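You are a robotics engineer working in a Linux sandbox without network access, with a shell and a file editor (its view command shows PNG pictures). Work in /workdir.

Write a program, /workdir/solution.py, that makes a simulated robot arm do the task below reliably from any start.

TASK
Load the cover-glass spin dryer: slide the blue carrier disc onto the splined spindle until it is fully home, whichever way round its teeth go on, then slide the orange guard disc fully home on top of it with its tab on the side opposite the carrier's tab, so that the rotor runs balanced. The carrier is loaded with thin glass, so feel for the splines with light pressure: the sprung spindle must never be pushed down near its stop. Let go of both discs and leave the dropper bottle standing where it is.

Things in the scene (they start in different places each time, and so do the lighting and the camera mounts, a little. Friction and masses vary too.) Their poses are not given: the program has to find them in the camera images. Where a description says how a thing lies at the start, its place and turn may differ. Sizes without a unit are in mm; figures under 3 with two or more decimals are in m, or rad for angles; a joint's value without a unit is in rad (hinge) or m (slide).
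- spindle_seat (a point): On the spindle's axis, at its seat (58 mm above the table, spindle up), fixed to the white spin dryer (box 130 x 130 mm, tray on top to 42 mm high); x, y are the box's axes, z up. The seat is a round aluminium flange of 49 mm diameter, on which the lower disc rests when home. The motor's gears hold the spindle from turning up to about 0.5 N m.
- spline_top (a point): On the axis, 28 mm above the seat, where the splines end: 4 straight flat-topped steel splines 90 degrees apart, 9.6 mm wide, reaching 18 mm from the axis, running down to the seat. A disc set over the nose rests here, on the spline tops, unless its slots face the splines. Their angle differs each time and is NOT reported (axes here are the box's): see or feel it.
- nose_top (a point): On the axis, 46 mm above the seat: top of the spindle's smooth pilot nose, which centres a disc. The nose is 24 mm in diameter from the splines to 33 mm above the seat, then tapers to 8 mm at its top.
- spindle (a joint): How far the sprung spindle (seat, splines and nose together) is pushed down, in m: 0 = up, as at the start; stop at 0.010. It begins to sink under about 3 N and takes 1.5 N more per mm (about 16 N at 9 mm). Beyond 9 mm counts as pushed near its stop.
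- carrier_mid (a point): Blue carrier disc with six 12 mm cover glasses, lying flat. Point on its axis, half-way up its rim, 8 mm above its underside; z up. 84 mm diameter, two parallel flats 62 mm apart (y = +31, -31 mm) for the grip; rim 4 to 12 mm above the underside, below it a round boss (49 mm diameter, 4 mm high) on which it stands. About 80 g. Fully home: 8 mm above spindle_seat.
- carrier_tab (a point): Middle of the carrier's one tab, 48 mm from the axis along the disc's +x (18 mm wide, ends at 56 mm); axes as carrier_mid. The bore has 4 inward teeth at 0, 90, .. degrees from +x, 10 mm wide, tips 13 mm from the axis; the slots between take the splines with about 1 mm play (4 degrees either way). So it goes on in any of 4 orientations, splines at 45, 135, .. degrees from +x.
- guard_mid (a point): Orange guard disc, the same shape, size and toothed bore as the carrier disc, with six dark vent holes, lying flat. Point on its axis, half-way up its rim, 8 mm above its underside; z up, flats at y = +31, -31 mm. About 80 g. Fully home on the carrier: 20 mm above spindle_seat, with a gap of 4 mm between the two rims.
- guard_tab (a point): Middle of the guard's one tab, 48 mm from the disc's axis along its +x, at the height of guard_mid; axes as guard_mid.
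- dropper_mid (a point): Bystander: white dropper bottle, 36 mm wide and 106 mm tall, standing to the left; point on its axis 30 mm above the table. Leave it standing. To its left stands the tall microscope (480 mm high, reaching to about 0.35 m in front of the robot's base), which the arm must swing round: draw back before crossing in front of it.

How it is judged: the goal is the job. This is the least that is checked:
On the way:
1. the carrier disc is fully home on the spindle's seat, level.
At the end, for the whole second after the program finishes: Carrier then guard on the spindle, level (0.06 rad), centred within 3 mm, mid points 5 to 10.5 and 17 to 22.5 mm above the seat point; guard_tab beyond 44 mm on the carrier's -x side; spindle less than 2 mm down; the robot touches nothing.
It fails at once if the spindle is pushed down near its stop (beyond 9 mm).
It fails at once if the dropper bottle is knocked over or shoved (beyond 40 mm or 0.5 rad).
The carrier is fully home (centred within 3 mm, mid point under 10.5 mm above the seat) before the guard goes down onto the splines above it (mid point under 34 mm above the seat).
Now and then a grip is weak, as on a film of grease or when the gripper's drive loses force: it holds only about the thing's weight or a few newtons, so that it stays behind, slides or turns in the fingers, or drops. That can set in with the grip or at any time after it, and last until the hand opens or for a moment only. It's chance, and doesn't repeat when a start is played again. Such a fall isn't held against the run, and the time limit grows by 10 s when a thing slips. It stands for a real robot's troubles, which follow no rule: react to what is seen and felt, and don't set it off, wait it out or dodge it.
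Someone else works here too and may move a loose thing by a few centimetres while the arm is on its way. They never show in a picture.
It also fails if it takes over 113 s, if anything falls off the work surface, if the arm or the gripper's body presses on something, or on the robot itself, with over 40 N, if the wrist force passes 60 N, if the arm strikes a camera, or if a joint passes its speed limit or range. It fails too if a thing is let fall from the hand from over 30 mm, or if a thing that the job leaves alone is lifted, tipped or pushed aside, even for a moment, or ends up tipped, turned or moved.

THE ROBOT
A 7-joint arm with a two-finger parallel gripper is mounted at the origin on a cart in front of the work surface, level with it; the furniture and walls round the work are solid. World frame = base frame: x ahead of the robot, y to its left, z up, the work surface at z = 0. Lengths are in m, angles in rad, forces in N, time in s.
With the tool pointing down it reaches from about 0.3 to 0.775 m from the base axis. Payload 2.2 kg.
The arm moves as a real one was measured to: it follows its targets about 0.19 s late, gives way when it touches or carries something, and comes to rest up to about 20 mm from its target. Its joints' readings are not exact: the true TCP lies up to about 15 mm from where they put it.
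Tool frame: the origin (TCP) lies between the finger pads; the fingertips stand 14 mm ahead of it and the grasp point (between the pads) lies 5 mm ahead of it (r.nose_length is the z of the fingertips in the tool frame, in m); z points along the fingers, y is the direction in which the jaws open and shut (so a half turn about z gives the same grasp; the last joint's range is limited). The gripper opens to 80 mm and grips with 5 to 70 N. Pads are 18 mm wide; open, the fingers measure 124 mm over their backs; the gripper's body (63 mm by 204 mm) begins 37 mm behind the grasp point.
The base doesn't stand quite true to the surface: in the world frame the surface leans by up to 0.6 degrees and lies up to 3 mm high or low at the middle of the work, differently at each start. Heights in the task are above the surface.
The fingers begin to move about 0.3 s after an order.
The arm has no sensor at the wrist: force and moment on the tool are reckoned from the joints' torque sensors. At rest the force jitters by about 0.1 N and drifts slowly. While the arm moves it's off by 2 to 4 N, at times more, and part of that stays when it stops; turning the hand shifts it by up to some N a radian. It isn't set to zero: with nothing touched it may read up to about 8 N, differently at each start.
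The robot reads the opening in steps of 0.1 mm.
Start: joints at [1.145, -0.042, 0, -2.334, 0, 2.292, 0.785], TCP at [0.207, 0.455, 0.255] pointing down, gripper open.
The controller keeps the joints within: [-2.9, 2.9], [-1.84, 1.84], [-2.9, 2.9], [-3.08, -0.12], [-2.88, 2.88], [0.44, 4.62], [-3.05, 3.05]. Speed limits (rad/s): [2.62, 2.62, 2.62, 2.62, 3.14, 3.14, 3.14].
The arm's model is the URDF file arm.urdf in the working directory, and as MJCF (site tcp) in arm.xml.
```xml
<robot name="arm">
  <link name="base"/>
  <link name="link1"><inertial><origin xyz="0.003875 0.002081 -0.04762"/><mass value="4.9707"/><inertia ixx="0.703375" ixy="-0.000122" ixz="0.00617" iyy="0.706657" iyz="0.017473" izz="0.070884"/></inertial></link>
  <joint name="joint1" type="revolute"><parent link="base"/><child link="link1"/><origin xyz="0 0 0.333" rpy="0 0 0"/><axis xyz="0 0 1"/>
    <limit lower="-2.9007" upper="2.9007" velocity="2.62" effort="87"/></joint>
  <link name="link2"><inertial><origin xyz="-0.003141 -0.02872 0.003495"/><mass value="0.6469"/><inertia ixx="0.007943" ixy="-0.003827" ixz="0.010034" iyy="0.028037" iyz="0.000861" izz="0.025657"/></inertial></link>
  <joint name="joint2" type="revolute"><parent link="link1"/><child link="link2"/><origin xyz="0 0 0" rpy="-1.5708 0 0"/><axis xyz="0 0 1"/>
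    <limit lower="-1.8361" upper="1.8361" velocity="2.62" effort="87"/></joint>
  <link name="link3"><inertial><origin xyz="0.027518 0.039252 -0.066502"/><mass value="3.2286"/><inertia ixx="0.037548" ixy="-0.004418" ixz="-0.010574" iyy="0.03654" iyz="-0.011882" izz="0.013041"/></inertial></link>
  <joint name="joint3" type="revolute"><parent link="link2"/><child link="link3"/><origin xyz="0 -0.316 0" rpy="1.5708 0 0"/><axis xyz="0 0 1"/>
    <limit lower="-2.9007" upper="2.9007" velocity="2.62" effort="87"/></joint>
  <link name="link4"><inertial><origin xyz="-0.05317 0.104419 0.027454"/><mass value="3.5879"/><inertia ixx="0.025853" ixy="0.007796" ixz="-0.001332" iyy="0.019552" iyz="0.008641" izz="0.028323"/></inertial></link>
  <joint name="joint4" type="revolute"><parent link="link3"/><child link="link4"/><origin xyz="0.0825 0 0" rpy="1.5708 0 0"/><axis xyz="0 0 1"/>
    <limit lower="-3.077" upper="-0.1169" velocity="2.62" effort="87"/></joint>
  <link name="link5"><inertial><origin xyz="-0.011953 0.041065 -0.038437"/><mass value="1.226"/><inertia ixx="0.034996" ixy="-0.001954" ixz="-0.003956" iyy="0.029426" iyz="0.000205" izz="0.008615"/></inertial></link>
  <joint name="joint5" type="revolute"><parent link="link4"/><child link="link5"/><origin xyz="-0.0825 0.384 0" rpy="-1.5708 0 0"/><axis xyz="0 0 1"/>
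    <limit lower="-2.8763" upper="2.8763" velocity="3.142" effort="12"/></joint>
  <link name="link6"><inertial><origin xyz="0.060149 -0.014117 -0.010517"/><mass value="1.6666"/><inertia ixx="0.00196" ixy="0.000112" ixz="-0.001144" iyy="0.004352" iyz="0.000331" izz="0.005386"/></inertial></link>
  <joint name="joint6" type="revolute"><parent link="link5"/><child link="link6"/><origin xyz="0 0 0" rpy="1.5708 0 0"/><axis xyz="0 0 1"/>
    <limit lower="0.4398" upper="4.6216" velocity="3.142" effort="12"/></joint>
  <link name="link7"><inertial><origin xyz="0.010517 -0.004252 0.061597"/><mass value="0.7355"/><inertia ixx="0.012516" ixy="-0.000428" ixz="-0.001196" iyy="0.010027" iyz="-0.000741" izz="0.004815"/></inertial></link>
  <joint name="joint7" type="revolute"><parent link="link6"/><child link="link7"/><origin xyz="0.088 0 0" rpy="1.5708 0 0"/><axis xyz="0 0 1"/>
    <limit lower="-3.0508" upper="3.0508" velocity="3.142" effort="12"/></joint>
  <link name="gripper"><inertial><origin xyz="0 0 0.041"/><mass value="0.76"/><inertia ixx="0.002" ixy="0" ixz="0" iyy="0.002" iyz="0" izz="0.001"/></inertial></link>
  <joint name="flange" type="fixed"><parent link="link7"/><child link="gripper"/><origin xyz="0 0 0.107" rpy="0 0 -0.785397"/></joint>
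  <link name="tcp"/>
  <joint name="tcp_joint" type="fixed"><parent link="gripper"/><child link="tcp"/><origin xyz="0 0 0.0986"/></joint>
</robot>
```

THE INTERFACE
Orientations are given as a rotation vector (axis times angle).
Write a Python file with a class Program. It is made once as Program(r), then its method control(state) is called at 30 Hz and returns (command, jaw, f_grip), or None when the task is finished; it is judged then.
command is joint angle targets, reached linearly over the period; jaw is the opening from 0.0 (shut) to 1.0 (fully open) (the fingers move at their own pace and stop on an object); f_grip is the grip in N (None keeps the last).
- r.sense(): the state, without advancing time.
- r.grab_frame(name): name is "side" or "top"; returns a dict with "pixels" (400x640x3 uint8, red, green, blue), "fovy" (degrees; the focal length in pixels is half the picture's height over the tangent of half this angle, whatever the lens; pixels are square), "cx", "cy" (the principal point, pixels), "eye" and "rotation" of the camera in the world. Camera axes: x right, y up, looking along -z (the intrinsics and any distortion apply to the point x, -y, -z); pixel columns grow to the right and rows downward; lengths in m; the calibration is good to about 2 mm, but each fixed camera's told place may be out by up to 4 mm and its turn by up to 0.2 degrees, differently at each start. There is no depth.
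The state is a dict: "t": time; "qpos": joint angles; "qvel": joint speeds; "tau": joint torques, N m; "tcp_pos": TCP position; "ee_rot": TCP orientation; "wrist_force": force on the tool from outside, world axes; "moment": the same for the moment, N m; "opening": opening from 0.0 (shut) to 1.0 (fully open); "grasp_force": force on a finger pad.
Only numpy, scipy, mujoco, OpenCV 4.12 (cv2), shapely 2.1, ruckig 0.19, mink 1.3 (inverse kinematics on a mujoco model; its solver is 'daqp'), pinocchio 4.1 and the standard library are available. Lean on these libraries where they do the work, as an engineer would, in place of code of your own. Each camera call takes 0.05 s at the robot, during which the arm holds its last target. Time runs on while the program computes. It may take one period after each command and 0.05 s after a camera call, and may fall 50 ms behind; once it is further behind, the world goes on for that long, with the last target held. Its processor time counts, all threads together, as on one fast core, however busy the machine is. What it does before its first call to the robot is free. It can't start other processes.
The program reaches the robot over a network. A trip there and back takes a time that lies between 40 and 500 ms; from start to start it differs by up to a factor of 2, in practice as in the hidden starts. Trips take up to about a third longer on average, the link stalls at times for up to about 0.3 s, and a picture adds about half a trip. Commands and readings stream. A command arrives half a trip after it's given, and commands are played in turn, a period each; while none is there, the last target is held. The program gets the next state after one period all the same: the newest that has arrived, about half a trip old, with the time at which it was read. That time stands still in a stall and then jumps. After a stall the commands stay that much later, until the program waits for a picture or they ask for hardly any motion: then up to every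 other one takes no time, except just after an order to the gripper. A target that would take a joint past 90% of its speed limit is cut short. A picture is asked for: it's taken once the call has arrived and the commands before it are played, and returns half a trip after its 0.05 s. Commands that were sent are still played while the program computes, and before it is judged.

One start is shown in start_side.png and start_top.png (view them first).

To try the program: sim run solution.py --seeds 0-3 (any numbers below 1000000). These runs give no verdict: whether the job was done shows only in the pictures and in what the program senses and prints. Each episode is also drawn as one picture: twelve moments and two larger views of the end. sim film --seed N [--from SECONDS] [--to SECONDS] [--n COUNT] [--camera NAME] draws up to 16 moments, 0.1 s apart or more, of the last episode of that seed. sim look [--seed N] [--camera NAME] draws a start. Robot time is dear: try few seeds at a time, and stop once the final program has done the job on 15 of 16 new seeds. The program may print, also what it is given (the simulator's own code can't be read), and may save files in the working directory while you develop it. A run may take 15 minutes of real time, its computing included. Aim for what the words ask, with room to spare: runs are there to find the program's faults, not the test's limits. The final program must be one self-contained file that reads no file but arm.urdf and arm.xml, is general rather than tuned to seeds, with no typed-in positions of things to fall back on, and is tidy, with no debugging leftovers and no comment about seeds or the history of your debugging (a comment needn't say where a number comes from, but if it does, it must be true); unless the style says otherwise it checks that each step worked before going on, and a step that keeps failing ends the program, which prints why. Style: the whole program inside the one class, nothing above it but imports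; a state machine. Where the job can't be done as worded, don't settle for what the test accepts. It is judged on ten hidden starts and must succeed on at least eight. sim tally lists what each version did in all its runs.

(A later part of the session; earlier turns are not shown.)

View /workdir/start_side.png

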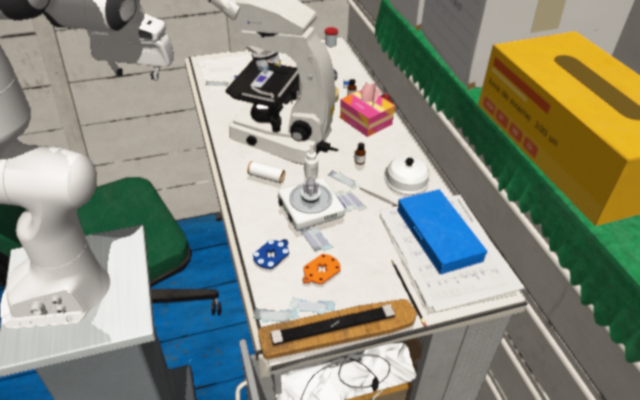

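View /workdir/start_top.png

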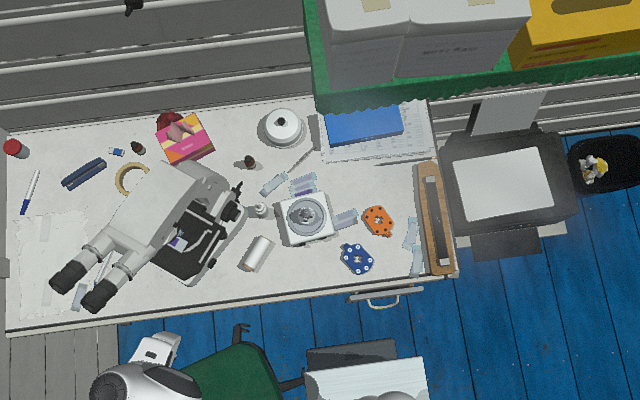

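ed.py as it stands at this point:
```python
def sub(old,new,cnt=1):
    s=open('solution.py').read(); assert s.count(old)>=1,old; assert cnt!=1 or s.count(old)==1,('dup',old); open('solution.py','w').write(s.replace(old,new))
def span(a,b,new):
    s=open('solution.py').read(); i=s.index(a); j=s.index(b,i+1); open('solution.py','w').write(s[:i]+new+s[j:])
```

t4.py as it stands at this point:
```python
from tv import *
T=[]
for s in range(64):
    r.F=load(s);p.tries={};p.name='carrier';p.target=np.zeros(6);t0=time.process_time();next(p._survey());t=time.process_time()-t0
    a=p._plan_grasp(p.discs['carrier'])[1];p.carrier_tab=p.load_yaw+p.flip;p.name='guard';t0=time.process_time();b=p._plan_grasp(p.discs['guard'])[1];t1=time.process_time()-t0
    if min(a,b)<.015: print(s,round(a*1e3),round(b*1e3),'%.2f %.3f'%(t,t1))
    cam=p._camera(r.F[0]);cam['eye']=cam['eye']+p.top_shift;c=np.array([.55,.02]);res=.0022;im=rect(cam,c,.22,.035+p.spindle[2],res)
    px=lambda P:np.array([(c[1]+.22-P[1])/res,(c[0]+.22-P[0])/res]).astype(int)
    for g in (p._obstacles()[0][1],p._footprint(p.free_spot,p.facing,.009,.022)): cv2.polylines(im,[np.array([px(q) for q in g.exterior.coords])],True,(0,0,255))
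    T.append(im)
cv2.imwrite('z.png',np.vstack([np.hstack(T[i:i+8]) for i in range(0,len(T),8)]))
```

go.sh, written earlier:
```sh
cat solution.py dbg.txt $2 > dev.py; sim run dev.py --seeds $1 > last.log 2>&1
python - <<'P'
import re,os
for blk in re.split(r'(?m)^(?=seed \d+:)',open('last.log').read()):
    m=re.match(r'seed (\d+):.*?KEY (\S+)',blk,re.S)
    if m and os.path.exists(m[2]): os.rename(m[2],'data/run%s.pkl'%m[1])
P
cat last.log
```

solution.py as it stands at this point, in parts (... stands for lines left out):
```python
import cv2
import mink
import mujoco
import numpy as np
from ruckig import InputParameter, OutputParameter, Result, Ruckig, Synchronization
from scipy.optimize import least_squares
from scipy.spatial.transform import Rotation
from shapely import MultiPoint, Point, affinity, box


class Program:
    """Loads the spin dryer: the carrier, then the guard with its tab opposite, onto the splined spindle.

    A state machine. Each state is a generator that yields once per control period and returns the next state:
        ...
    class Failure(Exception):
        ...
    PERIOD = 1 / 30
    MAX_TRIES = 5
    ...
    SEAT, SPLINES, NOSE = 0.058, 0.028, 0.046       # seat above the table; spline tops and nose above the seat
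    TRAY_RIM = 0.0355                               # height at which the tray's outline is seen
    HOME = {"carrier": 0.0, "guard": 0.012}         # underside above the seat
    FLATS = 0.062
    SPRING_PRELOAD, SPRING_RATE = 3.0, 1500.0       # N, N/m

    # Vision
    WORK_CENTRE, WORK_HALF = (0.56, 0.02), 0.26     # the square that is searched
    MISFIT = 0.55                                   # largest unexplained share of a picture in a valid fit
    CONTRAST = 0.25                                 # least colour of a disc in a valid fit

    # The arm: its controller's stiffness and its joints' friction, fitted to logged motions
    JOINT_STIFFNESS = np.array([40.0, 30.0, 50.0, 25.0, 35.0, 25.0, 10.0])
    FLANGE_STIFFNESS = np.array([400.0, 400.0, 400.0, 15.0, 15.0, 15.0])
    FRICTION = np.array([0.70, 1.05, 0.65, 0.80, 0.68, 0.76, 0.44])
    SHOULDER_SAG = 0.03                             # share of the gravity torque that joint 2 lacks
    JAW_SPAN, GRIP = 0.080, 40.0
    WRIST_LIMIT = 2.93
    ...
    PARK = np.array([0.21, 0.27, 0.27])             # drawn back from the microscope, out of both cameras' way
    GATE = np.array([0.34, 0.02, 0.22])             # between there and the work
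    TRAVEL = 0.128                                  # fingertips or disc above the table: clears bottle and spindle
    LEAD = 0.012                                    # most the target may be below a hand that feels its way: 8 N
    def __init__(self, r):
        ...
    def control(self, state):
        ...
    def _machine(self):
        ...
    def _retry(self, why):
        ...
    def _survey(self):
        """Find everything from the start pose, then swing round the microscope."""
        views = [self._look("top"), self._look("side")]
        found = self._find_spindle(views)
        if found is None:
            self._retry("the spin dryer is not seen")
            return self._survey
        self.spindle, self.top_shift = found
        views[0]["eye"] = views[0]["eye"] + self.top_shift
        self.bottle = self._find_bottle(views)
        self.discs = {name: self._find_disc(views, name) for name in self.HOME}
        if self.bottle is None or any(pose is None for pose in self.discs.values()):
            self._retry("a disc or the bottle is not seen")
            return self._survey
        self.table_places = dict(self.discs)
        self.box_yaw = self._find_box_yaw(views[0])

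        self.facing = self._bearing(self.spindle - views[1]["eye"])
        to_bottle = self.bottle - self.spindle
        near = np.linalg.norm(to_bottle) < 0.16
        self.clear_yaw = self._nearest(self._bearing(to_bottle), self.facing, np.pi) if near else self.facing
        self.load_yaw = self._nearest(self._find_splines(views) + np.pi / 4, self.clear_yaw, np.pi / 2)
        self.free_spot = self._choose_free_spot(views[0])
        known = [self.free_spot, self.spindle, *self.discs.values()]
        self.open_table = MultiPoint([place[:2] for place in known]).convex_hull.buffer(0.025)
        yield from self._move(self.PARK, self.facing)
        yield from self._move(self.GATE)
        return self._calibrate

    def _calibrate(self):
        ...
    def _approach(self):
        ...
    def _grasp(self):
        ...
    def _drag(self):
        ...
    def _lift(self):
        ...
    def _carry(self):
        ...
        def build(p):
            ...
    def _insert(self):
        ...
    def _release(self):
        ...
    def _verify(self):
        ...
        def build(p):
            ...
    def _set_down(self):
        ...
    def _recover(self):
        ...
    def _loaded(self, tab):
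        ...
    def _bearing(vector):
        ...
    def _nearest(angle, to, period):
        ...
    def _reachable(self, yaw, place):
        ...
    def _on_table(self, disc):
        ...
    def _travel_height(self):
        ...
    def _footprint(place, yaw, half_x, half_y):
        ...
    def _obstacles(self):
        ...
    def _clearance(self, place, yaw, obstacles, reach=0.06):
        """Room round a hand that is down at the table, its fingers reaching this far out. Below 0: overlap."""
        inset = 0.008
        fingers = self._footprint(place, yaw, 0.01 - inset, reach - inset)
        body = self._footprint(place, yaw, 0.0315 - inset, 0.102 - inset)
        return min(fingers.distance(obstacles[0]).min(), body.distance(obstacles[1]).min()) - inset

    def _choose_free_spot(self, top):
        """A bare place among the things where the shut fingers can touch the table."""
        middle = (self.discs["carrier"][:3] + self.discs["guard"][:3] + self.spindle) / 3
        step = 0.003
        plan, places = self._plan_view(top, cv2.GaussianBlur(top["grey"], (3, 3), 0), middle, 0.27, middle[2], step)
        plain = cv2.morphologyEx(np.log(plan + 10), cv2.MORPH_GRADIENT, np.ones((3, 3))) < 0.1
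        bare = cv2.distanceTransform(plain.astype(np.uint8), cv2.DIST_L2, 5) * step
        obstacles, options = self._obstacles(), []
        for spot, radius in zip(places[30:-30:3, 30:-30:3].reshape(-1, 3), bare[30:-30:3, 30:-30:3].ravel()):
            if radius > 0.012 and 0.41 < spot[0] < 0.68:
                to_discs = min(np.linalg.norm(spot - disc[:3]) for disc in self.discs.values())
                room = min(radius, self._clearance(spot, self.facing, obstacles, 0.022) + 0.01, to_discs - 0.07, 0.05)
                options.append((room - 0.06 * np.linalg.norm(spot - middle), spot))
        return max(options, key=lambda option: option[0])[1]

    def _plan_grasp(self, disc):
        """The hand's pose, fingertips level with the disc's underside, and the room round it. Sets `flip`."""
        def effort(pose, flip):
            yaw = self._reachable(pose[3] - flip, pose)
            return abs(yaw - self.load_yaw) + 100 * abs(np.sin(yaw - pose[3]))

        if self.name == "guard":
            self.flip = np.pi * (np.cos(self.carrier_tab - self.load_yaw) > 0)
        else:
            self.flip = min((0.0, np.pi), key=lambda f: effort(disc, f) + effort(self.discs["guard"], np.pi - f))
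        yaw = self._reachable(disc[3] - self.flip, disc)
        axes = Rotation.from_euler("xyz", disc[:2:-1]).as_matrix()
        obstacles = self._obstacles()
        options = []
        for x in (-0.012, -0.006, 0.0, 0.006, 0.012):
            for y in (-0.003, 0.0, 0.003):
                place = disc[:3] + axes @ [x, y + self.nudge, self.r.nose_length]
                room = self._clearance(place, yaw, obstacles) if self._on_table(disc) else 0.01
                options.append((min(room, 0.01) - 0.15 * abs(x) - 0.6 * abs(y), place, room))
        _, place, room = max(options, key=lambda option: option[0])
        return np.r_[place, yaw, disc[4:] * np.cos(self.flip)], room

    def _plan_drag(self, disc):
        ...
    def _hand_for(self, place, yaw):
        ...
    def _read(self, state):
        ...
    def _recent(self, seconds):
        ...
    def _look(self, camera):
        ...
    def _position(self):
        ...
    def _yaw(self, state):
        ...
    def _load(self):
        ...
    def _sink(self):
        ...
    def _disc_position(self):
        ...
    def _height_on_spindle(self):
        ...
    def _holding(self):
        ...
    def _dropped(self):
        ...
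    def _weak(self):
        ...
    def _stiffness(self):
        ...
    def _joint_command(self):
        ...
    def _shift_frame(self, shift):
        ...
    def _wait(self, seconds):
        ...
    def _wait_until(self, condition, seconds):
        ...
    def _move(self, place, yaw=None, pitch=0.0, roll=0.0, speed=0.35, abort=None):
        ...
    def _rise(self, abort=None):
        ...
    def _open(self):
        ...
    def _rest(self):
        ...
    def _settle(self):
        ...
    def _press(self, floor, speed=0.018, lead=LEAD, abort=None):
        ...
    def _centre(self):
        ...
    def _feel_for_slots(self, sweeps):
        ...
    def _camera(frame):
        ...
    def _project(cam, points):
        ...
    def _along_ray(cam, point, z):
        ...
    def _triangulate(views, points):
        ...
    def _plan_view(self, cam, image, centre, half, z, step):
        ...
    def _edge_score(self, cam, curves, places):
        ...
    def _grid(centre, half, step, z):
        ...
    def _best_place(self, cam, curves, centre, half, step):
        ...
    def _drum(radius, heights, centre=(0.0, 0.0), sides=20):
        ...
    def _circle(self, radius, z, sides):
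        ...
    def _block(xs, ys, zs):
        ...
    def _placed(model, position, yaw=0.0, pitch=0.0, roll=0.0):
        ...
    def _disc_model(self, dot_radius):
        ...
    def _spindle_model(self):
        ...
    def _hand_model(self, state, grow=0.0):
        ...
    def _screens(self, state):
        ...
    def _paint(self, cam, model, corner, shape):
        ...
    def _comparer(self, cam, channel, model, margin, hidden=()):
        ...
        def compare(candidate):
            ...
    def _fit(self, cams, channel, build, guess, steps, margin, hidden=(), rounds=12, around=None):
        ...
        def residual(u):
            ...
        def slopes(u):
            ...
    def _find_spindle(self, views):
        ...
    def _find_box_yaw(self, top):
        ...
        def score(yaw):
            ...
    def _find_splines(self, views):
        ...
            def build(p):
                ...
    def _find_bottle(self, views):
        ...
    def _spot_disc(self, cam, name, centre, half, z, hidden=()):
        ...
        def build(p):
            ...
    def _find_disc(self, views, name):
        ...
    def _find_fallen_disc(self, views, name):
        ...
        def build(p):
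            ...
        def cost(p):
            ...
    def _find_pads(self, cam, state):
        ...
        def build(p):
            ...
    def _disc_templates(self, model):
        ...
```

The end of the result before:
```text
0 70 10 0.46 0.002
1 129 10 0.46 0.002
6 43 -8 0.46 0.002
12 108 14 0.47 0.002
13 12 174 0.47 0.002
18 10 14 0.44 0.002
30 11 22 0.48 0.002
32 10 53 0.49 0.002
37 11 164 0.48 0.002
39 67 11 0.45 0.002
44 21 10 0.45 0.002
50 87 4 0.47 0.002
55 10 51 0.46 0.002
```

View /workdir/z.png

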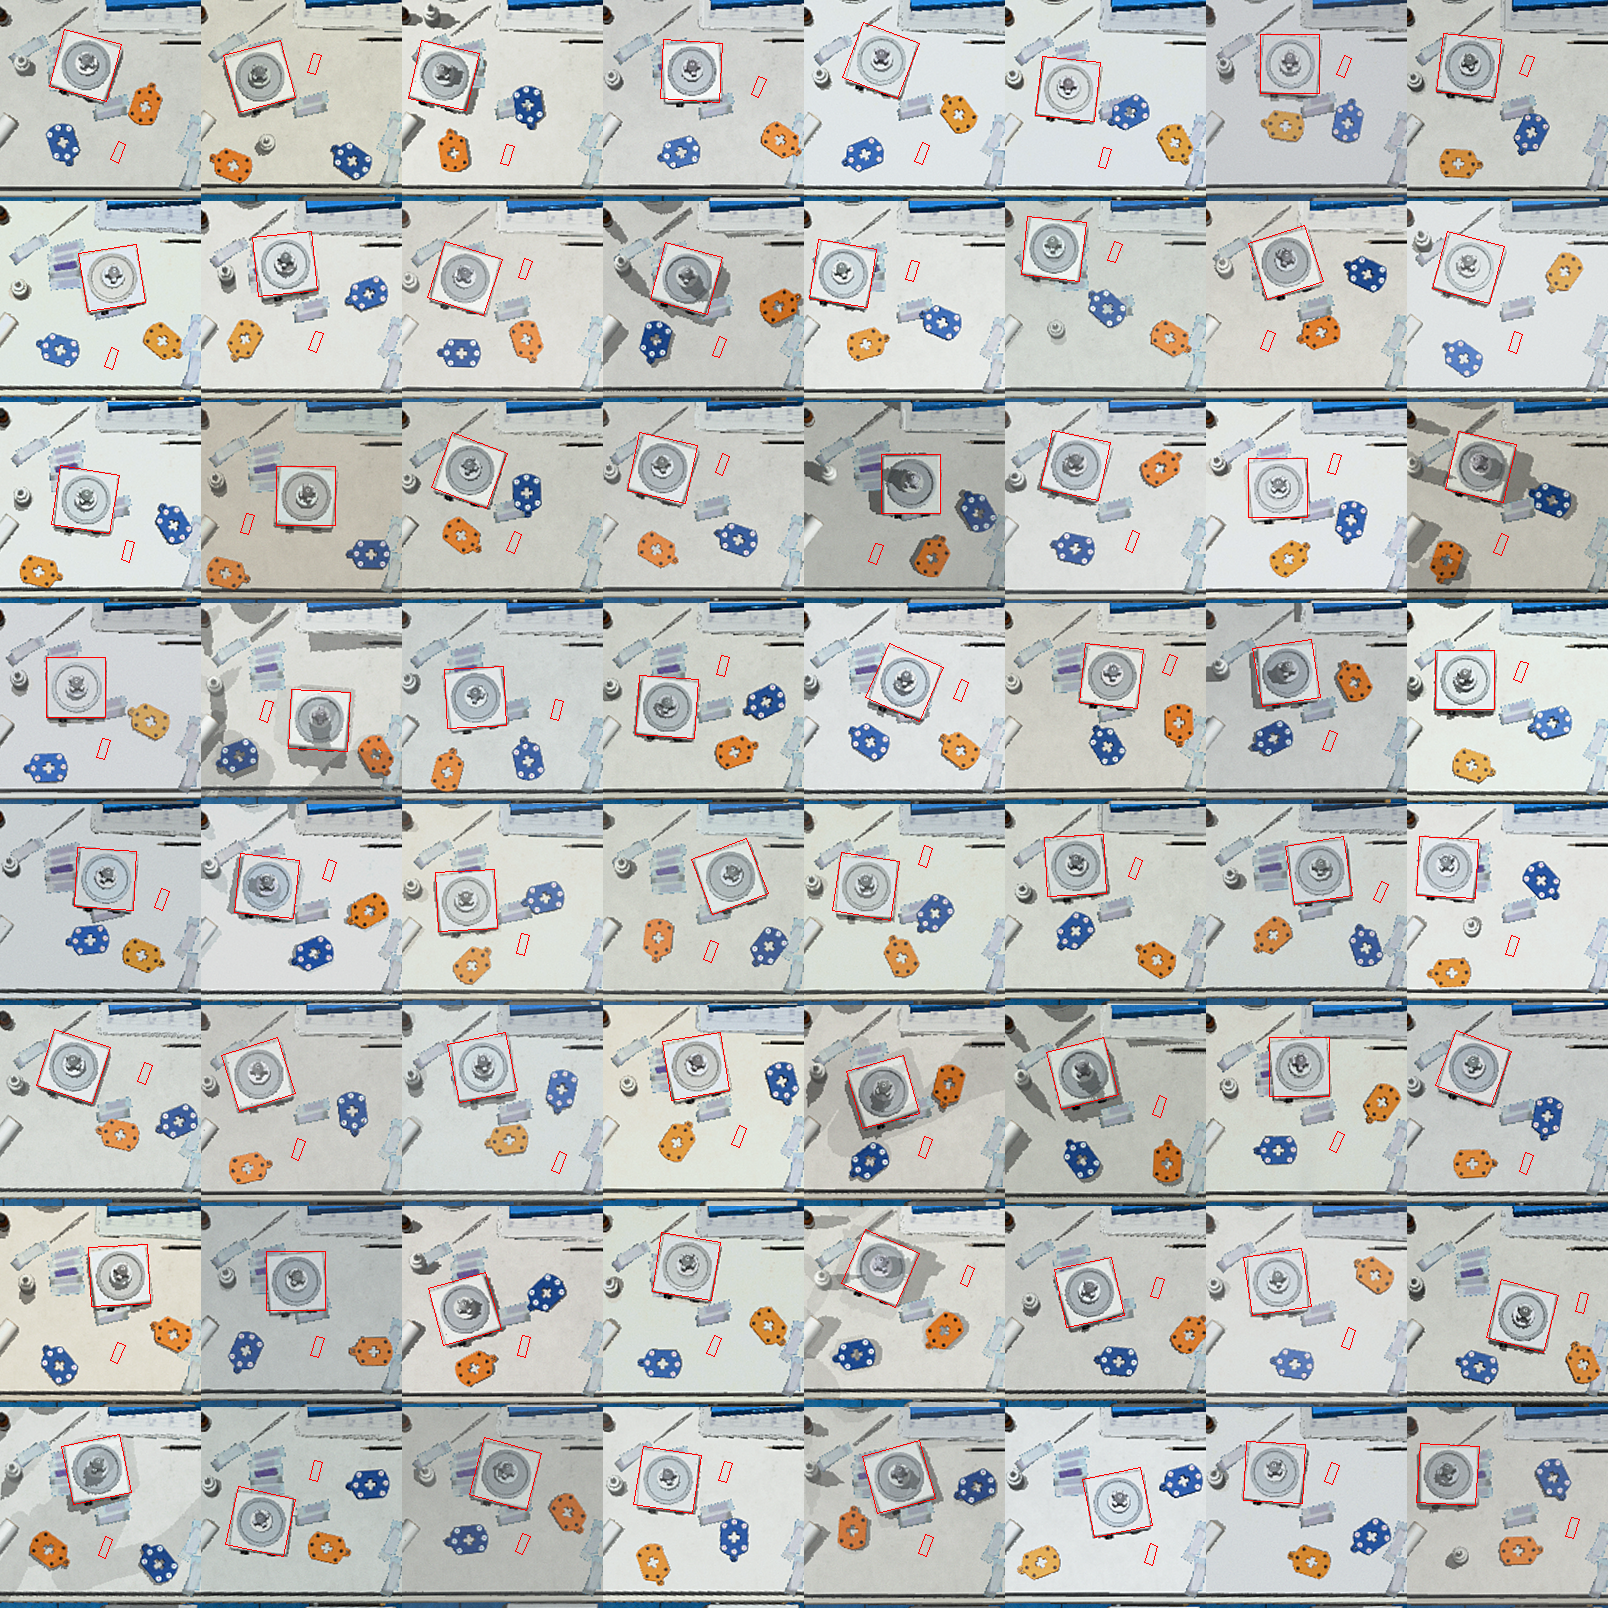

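```bash
cd /workdir; python - <<'E'
from ed import *
span("    def _choose_free_spot","    def _plan_grasp",'''    def _map_table(self, top):
        """A bare spot where the shut fingers can touch the table in view, and the area where a disc may lie."""
        things = [self.spindle, *(disc[:3] for disc in self.discs.values())]
        middle, step = np.mean(things, axis=0), 0.003
        plan, places = self._plan_view(top, cv2.GaussianBlur(top["grey"], (3, 3), 0), middle, 0.27, middle[2], step)
        to_discs = np.min([np.linalg.norm(places - disc, axis=2) for disc in things[1:]], axis=0)
        plain = cv2.morphologyEx(np.log(plan + 10), cv2.MORPH_GRADIENT, np.ones((3, 3))) < 0.1
        bare = cv2.distanceTransform((plain | (to_discs < 0.07)).astype(np.uint8), cv2.DIST_L2, 5) * step
        inner = np.s_[30:-30:3, 30:-30:3]
        places, bare, to_discs = places[inner].reshape(-1, 3), bare[inner].ravel(), to_discs[inner].ravel()
        near = (np.linalg.norm(places[:, :2] - self.WORK_CENTRE, np.inf, axis=1) < 0.2) & (np.abs(places[:, 0] - 0.545) < 0.135)
        obstacles, options = self._obstacles(), []
        sight = 0.13 * np.array([np.cos(self.facing), np.sin(self.facing)])
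        for k in np.flatnonzero(near & (bare > 0.012) & (to_discs > 0.075)):
            spot = places[k]
            room = min(0.05, bare[k], to_discs[k] - 0.07, self._clearance(spot, self.facing, obstacles, 0.022) + 0.01,
                       LineString([spot[:2], spot[:2] - sight]).distance(obstacles[1]).min() + 0.02)
            options.append((room - 0.06 * np.linalg.norm(spot - middle), spot))
        if not options:
            raise self.Failure("there is no bare place on the table to touch")
        among = MultiPoint([thing[:2] for thing in things]).convex_hull.buffer(0.02)
        return max(options, key=lambda option: option[0])[1], among | MultiPoint(places[near & (bare > 0.05), :2]).buffer(0.008)

''')
sub("(np.linalg.norm(places[:, :2] - self.WORK_CENTRE, np.inf, axis=1) < 0.2) & (np.abs(places[:, 0] - 0.545) < 0.135)","(np.abs(places[:, :2] - self.WORK_CENTRE) < [0.135, 0.2]).all(1)")
sub("(0.56, 0.02), 0.26","(0.55, 0.02), 0.26")
span("        self.free_spot = self._choose","        yield from self._move(self.PARK, self.facing)","        self.free_spot, self.open_table = self._map_table(views[0])\n")
sub("import MultiPoint,","import LineString, MultiPoint,")
sub("        return max(options, key=lambda option: option[0])[1], among | MultiPoint(places[near & (bare > 0.05), :2]).buffer(0.008)","        roomy = MultiPoint(places[near & (bare > 0.05), :2]).buffer(0.008)\n        return max(options, key=lambda option: option[0])[1], among | roomy")
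E
python t4.py >/dev/null; . ./mk.sh 2>/dev/null; cat mk.sh >/dev/null
mk 16:top "19:drop guard 0.12" "21:drop carrier 0.06" "23:drop carrier 0.02" "24:drop guard 0.025" "26:drop carrier 0.008"
sh go.sh 6,16,19,21,23,24,26 inj_now.txt | grep -v -e settled -e KEY -e printed -e offset -e calibrate -e held -e drawn; ls -t pics | head -3
```

```text
seed 6: ran (59.65 s, 0.81 s of it while the program computed)
  peaks (forces smoothed over 0.04 s; joint_speed as a share of its limit): {'wrist_N': 10.07, 'joint_speed': 0.63}
    MODE 
      3.3 spindle [628.8  55.9   6.4] bottle [620.6 197.5   6.4] load [127.  93.] spot [624.1 -64.4   7.7] 
      8.1   press True load 9.0 yaw  err [-2.6 -1.3 12.8] h 0.8
      9.6 carrier _approach
     12.6   seen [1.4 1.8] 0.7 0.24
     17.2   press True load 5.9 yaw  err [-1.6  1.  12. ] h -1.7
     21.4   fit_carry [-1.4 -1.4] 0.16 0.94
     28.2   press True load 4.8 yaw 0.1 err [ 0.3  1.7 12. ] h 3.1
     28.2   seated-spindle [0.3 1.7] yaw-load 0.1
     30.3   fit_verify [   1.4    0.8 5369. ] 0.17 0.85
     30.3   fit_verify [   1.9   52.1 5432.9] 0.8 -0.34
     30.3 guard _approach
     32.5   seen [0.3 0.4] -0.5 0.09
    32.5 s, guard: there is no room for the hand
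     38.9   press True load 5.4 yaw  err [-0.4 -0.4  6.2] h 11.2
     40.9 guard _approach
     43.1   seen [6.  1.1] -1.8 0.09
     46.7   press True load 8.0 yaw  err [-1.4  0.5  9.1] h 0.1
     50.7   fit_carry [-4.3  2.3] 0.05 1.04
     56.1   press True load 4.6 yaw 0.0 err [-0.8 -1.1 12. ] h 13.0
     56.1   seated-spindle [-0.8 -1.1] yaw-load 0.0
     58.1   fit_verify [   1.7   10.  2207.6] 0.12 0.9
     58.1   fit_verify [   1.7   10.4 2213.5] 0.12 0.91
     58.1 DONE
seed 16: ran (74.26 s, 0.91 s of it while the program computed)
  peaks (forces smoothed over 0.04 s; joint_speed as a share of its limit): {'wrist_N': 14.29, 'joint_speed': 0.5}; upsets: ['carrier was moved 20 mm at 4.1 s']
    MODE top
      3.4 spindle [554.9  52.    2.8] bottle [562.4 188.    2.8] load [45. 87.] spot [441.3 -41.5   3.4] 
      7.5   press True load 7.7 yaw  err [-1.5 -2.4 13.2] h 4.1
      9.1 carrier _approach
     11.3   seen [20.7 -2.7] 0.0 0.19
    11.3 s, carrier: it has been moved
     11.3 carrier _approach
     13.8   seen [-0.6 -0.6] 0.3 0.17
     17.2   press True load 6.1 yaw  err [-1.6  0.8 12. ] h 1.3
     21.2   fit_carry [ 1.2 -3.3] 0.22 0.86
     25.3   press True load 6.0 yaw -0.0 err [ 0.5 -0.3 12. ] h 32.5
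    25.3 s, carrier: it does not go down the splines
     25.3   seated-spindle [ 0.6 -0.3] yaw-load -0.0
     27.3   fit_verify [  0.   22.9 858.3] 0.45 0.59
     27.3   fit_verify [  0.7  28.8 792.2] 0.29 0.73
    27.3 s, carrier: it rests on the spline tops
     27.3 carrier _approach
     33.0   press False load 2.8 yaw  err [ 0.2 -0.2  2.1] h 3.1
     35.7   fit_carry [4.  3.1] 0.18 0.86
     40.1   press True load 4.7 yaw 0.1 err [ 1.9  1.6 12. ] h 27.3
     52.4   press True load 4.5 yaw 48.6 err [ 1.7  0.4 12. ] h 0.3
     52.4   seated-spindle [0.5 3.8] yaw-load 48.6
     54.5   fit_verify [   1.     0.3 1621.7] 0.19 0.81
     54.5   fit_verify [   0.3    2.2 1561.9] 0.25 0.78
     54.5 guard _approach
     56.9   seen [-0.2 -1.1] -0.4 0.08
     61.8   press True load 8.5 yaw  err [-0.7  0.2  9.5] h 1.1
     65.7   fit_carry [-1.2  3.7] 0.04 1.04
     70.7   press True load 6.0 yaw -0.3 err [-0.7 -3.  12. ] h 15.5
     70.7   seated-spindle [-0.7 -3. ] yaw-load -0.3
     72.7   fit_verify [   1.8    7.1 4791.9] 0.07 0.96
     72.7   fit_verify [   1.8    7.2 4798.2] 0.07 0.96
     72.7 DONE
seed 19: ran (75.78 s, 0.98 s of it while the program computed)
  peaks (forces smoothed over 0.04 s; joint_speed as a share of its limit): {'wrist_N': 12.03, 'joint_speed': 0.54}
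    MODE drop guard 0.12
      3.4 spindle [624.7 109.6  -4.1] bottle [612.5 218.5  -4.1] load [55. 96.] spot [632.3 -22.7  -5.5] 
      7.8   press True load 7.5 yaw  err [-2.5 -0.8 13.5] h 14.7
      9.3 carrier _approach
     11.6   seen [0. 0.] 0.5 0.19
     16.8   press True load 9.3 yaw  err [-1.  -0.2 11.9] h -0.7
     20.7   fit_carry [1.8 2.6] 0.12 0.96
     26.4   press True load 6.0 yaw 0.1 err [ 0.2  1.1 12. ] h 2.4
     26.4   seated-spindle [0.3 1.1] yaw-load 0.1
     28.5   fit_verify [  0.3  -0.4 980.8] 0.14 0.86
     28.5   fit_verify [ -2.1  27.2 866.8] 0.98 0.04
     28.5 guard _approach
     30.8   seen [-0.1 -0. ] -0.9 0.05
     35.8   press True load 7.1 yaw  err [-0.7 -0.2 10.7] h -1.3
     38.4 INJECT
    39.7 s, guard: it slipped out of the fingers
     39.7 guard _recover
     44.5   fit_recover [ 503.3  151.3 4603.5] 0.15 1.05
     44.5   fit_recover [ 503.3  150.5 7743. ] 0.26 0.98
     44.5   fit_recover [ 508.2  153.2   -5.5 4597.   -49.2  -15.5] 0.07 1.03
     44.5   fit_recover [ 508.3  152.5   -6.6 7736.7   62.5   18. ] 0.17 0.97
     45.9 guard _approach
     48.1   seen [0.  0.4] 0.2 0.06
    48.1 s, guard: there is no room for the hand
     55.0   press True load 4.8 yaw  err [-0.7 -0.6  5.6] h 10.6
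     57.0 guard _approach
     59.6   seen [6.1 1.3] -5.6 0.06
     63.1   press True load 7.1 yaw  err [-1.9  1.  11.1] h -0.3
     67.0   fit_carry [2.7 2.9] 0.05 1.05
     72.1   press True load 4.7 yaw 0.0 err [-0.5 -0.7 12. ] h 10.6
     72.1   seated-spindle [-0.4 -0.8] yaw-load 0.0
     74.3   fit_verify [   0.3    9.9 4109. ] 0.08 0.96
     74.3   fit_verify [   0.2    9.4 4104.1] 0.08 0.95
     74.3 DONE
seed 21: ran (81.68 s, 1.1 s of it while the program computed)
  peaks (forces smoothed over 0.04 s; joint_speed as a share of its limit): {'wrist_N': 16.12, 'joint_speed': 0.58}
    MODE drop carrier 0.06
      3.7 spindle [630.6  84.6  -8.3] bottle [598.3 210.1  -8.3] load [ 83. 104.] spot [463.1 -40.8  -7.4] 
      7.8   press True load 9.1 yaw  err [-1.4 -2.1 16. ] h 15.5
      9.5 carrier _approach
     11.9   seen [ 0.1 -0. ] 0.0 0.21
     17.6   press True load 8.6 yaw  err [-1.   0.2 12. ] h -0.6
     20.5 INJECT
    21.9 s, carrier: it slipped out of the fingers
     21.9 carrier _recover
     27.4   fit_recover [ 511.2  100.4 1534.4] 0.11 1.0
     27.4   fit_recover [ 511.3  101.8 4694.8] 0.25 0.89
     27.4   fit_recover [ 515.6  100.6  -11.2 1504.6  128.3   73.4] 0.08 0.99
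     27.4   fit_recover [ 515.   101.3   -9.5 4639.7 -138.2 -123.2] 0.18 0.92
     28.8 carrier _approach
     31.4   seen [1.1 1.5] 1.1 0.18
    31.4 s, carrier: there is no room for the hand
     36.4   press True load 4.8 yaw  err [-0.8 -1.  10.4] h 15.4
     38.4 carrier _approach
     41.0   seen [10.2  0.6] -5.5 0.2
     44.5   press True load 5.8 yaw  err [-1.2 -2.  12. ] h 4.1
     48.8   fit_carry [-0.4 -1.2] 0.07 1.06
     55.6   press True load 5.0 yaw -0.1 err [-0.8 -2.5 12. ] h 3.0
     55.6   seated-spindle [-0.8 -2.5] yaw-load -0.1
     58.1   fit_verify [   2.    -5.  1432.4] 0.08 0.93
     58.1   fit_verify [   5.3   55.1 1833.2] 0.74 -0.44
     58.1 guard _approach
     60.6   seen [-1.3  2.2] 0.3 0.09
     66.2   press True load 5.8 yaw  err [-2.1 -0.8 12. ] h 1.1
     70.6   fit_carry [2.1 1.6] 0.06 1.05
     76.0   press True load 4.9 yaw 0.1 err [ 1.4  3.1 12. ] h 27.2
     77.7   press True load 5.8 yaw 1.4 err [ 0.7  0.1 12. ] h 12.5
     77.7   seated-spindle [2.4 3.9] yaw-load 1.4
     80.1   fit_verify [   2.    11.9 4617.8] 0.09 0.96
     80.1   fit_verify [   1.8   12.3 4626.6] 0.09 0.96
     80.1 DONE
seed 23: ran (78.78 s, 1.3 s of it while the program computed)
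  peaks (forces smoothed over 0.04 s; joint_speed as a share of its limit): {'wrist_N': 16.66, 'joint_speed': 0.62}; upsets: ['carrier was moved 27 mm at 4.3 s']
    MODE drop carrier 0.02
      3.5 spindle [627.1  77.2   6.9] bottle [624.3 220.2   6.9] load [89. 91.] spot [456.2  32.3   5.8] 
      8.0   press True load 11.3 yaw  err [-0.9 -0.4 16.1] h 1.8
      9.6 carrier _approach
     11.9   seen [22.2 17.4] 0.0 0.11
    11.9 s, carrier: it has been moved
     11.9 carrier _approach
     14.3   seen [-1.1 -0.5] 1.4 0.17
     18.7   press True load 5.6 yaw  err [-2.2 -1.1 12. ] h 3.3
     21.6 INJECT
    22.7 s, carrier: it slipped out of the fingers
     22.7 carrier _recover
     27.6   fit_recover [ 641.2   83.9 1594.8] 0.2 1.03
     27.6   fit_recover [ 641.2   84.7 4737.1] 0.29 0.97
     27.6   fit_recover [ 628.3   79.4   89.7 1472.3  497.7 -174.2] 0.16 0.82
     27.6   fit_recover [ 629.7   80.3   84.9 4629.3 -459.   153.3] 0.29 0.57
     29.2 carrier _approach
     36.9   press False load -0.6 yaw  err [-0.3 -0.8 -0.1] h -0.9
     40.9   fit_carry [ 1.2 -0.5] 0.18 0.94
     47.1   press True load 5.3 yaw 0.0 err [-0.4  0.  12. ] h 2.2
     47.1   seated-spindle [-0.4 -0. ] yaw-load 0.0
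     49.2   fit_verify [   0.5    0.6 1544.3] 0.16 0.82
     49.2   fit_verify [  -0.     1.6 1529.9] 0.17 0.81
     49.2 guard _approach
     52.3   seen [-0.3  1.6] -1.2 0.02
     55.7   press True load 9.7 yaw  err [-2.   0.9  9.5] h 1.7
    56.8 s, guard: the grip is weak
     56.8 guard _set_down
     58.9   press True load 6.1 yaw  err [ 0.3  1.7 12. ] h 1.3
     59.6 guard _approach
     61.0   seen [ 6.3 10. ] -0.5 0.01
     64.4   press True load 9.6 yaw  err [-1.  -2.  10.3] h 1.9
     69.1   fit_carry [0.1 8. ] 0.03 1.02
     75.1   press True load 6.3 yaw 0.0 err [-0.9  0.2 12. ] h 13.5
     75.1   seated-spindle [-0.9  0.3] yaw-load 0.0
     77.2   fit_verify [   0.3   12.6 4695.6] 0.06 0.98
     77.2   fit_verify [   0.3   12.5 4690.5] 0.06 0.98
     77.2 DONE
seed 24: ran (49.56 s, 1.12 s of it while the program computed)
  peaks (forces smoothed over 0.04 s; joint_speed as a share of its limit): {'wrist_N': 15.39, 'joint_speed': 0.51}; upsets: ['carrier was moved 35 mm at 3.2 s']
    MODE drop guard 0.025
      3.4 spindle [584.2  72.9 -13.6] bottle [600.  196.5 -13.6] load [97. 83.] spot [448.9  11.5 -14. ] 
      7.0   press True load 9.4 yaw  err [-0.6 -0.6 14.5] h 18.9
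      8.6 carrier _approach
     10.8   seen [-31.9 -15.2] -0.5 0.26
    10.8 s, carrier: it has been moved
     10.8 carrier _approach
     13.3   seen [0. 0.] 0.0 0.33
     16.7   press True load 9.6 yaw  err [-0.4 -0.7 10.2] h 0.6
     20.9   fit_carry [0.2 4.3] 0.13 0.92
     26.6   press True load 5.4 yaw 0.1 err [ 0.  -0.2 12. ] h 5.6
     26.6   seated-spindle [ 0.1 -0.3] yaw-load 0.1
     28.8   fit_verify [   1.3    0.9 1683.7] 0.13 0.88
     28.8   fit_verify [   0.8    1.4 1679.5] 0.12 0.88
     28.8 guard _approach
     32.9   seen [0.1 0.1] 0.7 0.07
     37.2   press True load 6.9 yaw  err [-2.  -0.6 12. ] h 2.9
     41.5 INJECT
    42.9 s, guard: it slipped out of the fingers
     42.9 guard _recover
     47.8   fit_recover [554.2  18.4 515.2] 0.45 0.73
     47.8   fit_recover [ 554.4   18.6 3660.8] 0.46 0.73
     47.8   fit_recover [ 550.7   22.5   36.4 1158.8 -671.3  353.5] 0.22 0.81
     47.8   fit_recover [ 550.    22.8   33.5 3859.6 -124.  -687.3] 0.36 0.73
     47.8 FAIL the guard lies too steeply to be gripped
seed 26: ran (47.7 s, 1.06 s of it while the program computed)
  peaks (forces smoothed over 0.04 s; joint_speed as a share of its limit): {'wrist_N': 13.21, 'joint_speed': 0.57}
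    MODE drop carrier 0.008
      3.6 spindle [561.8  78.7  -6.7] bottle [591.5 218.9  -6.7] load [37. 78.] spot [ 534.  -100.9   -6.9] 
      7.8   press True load 8.6 yaw  err [-2.4 -2.2 16. ] h 11.7
      9.4 carrier _approach
     12.0   seen [0.9 1.5] 0.9 0.2
     15.7   press True load 4.6 yaw  err [-0.3  1.7 12. ] h -1.5
     18.6 INJECT
     19.8   fit_carry [ 3.1 -4.2] 0.83 0.15
    19.8 s, carrier: it has shifted in the fingers
     19.8 carrier _set_down
     20.9 carrier _recover
     25.7   fit_recover [ 578.2   80.9 4465.2] 0.52 0.72
     25.7   fit_recover [ 578.4   79.5 7621.6] 0.53 0.72
     25.7   fit_recover [ 562.9   78.8   78.9 4457.8 -292.8 -382.8] 0.37 0.71
     25.7   fit_recover [ 563.9   77.6   76.5 7680.7  265.6  346.3] 0.39 0.7
     27.2 carrier _approach
     34.0   press False load 2.6 yaw  err [-1.4  0.9 -0.3] h -0.8
    35.2 s, carrier: the grip missed
     35.2 carrier _recover
     41.2   fit_recover [ 674.6   60.  1716.8] 0.24 0.96
     41.2   fit_recover [ 674.5   60.5 4859.5] 0.36 0.87
     41.2   fit_recover [ 682.5   59.6   -7.  1716.1   51.5  101.6] 0.16 0.94
     41.2   fit_recover [ 681.8   60.3   -6.1 4862.7  -22.4 -114.5] 0.26 0.88
     42.6 carrier _approach
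     46.1   seen [0.5 1.9] 0.4 0.2
    46.1 s, carrier: there is no room for the hand
     46.1 FAIL the carrier is hemmed in
7 run
film_104_26.png
film_104_24.png
film_104_23.png
```

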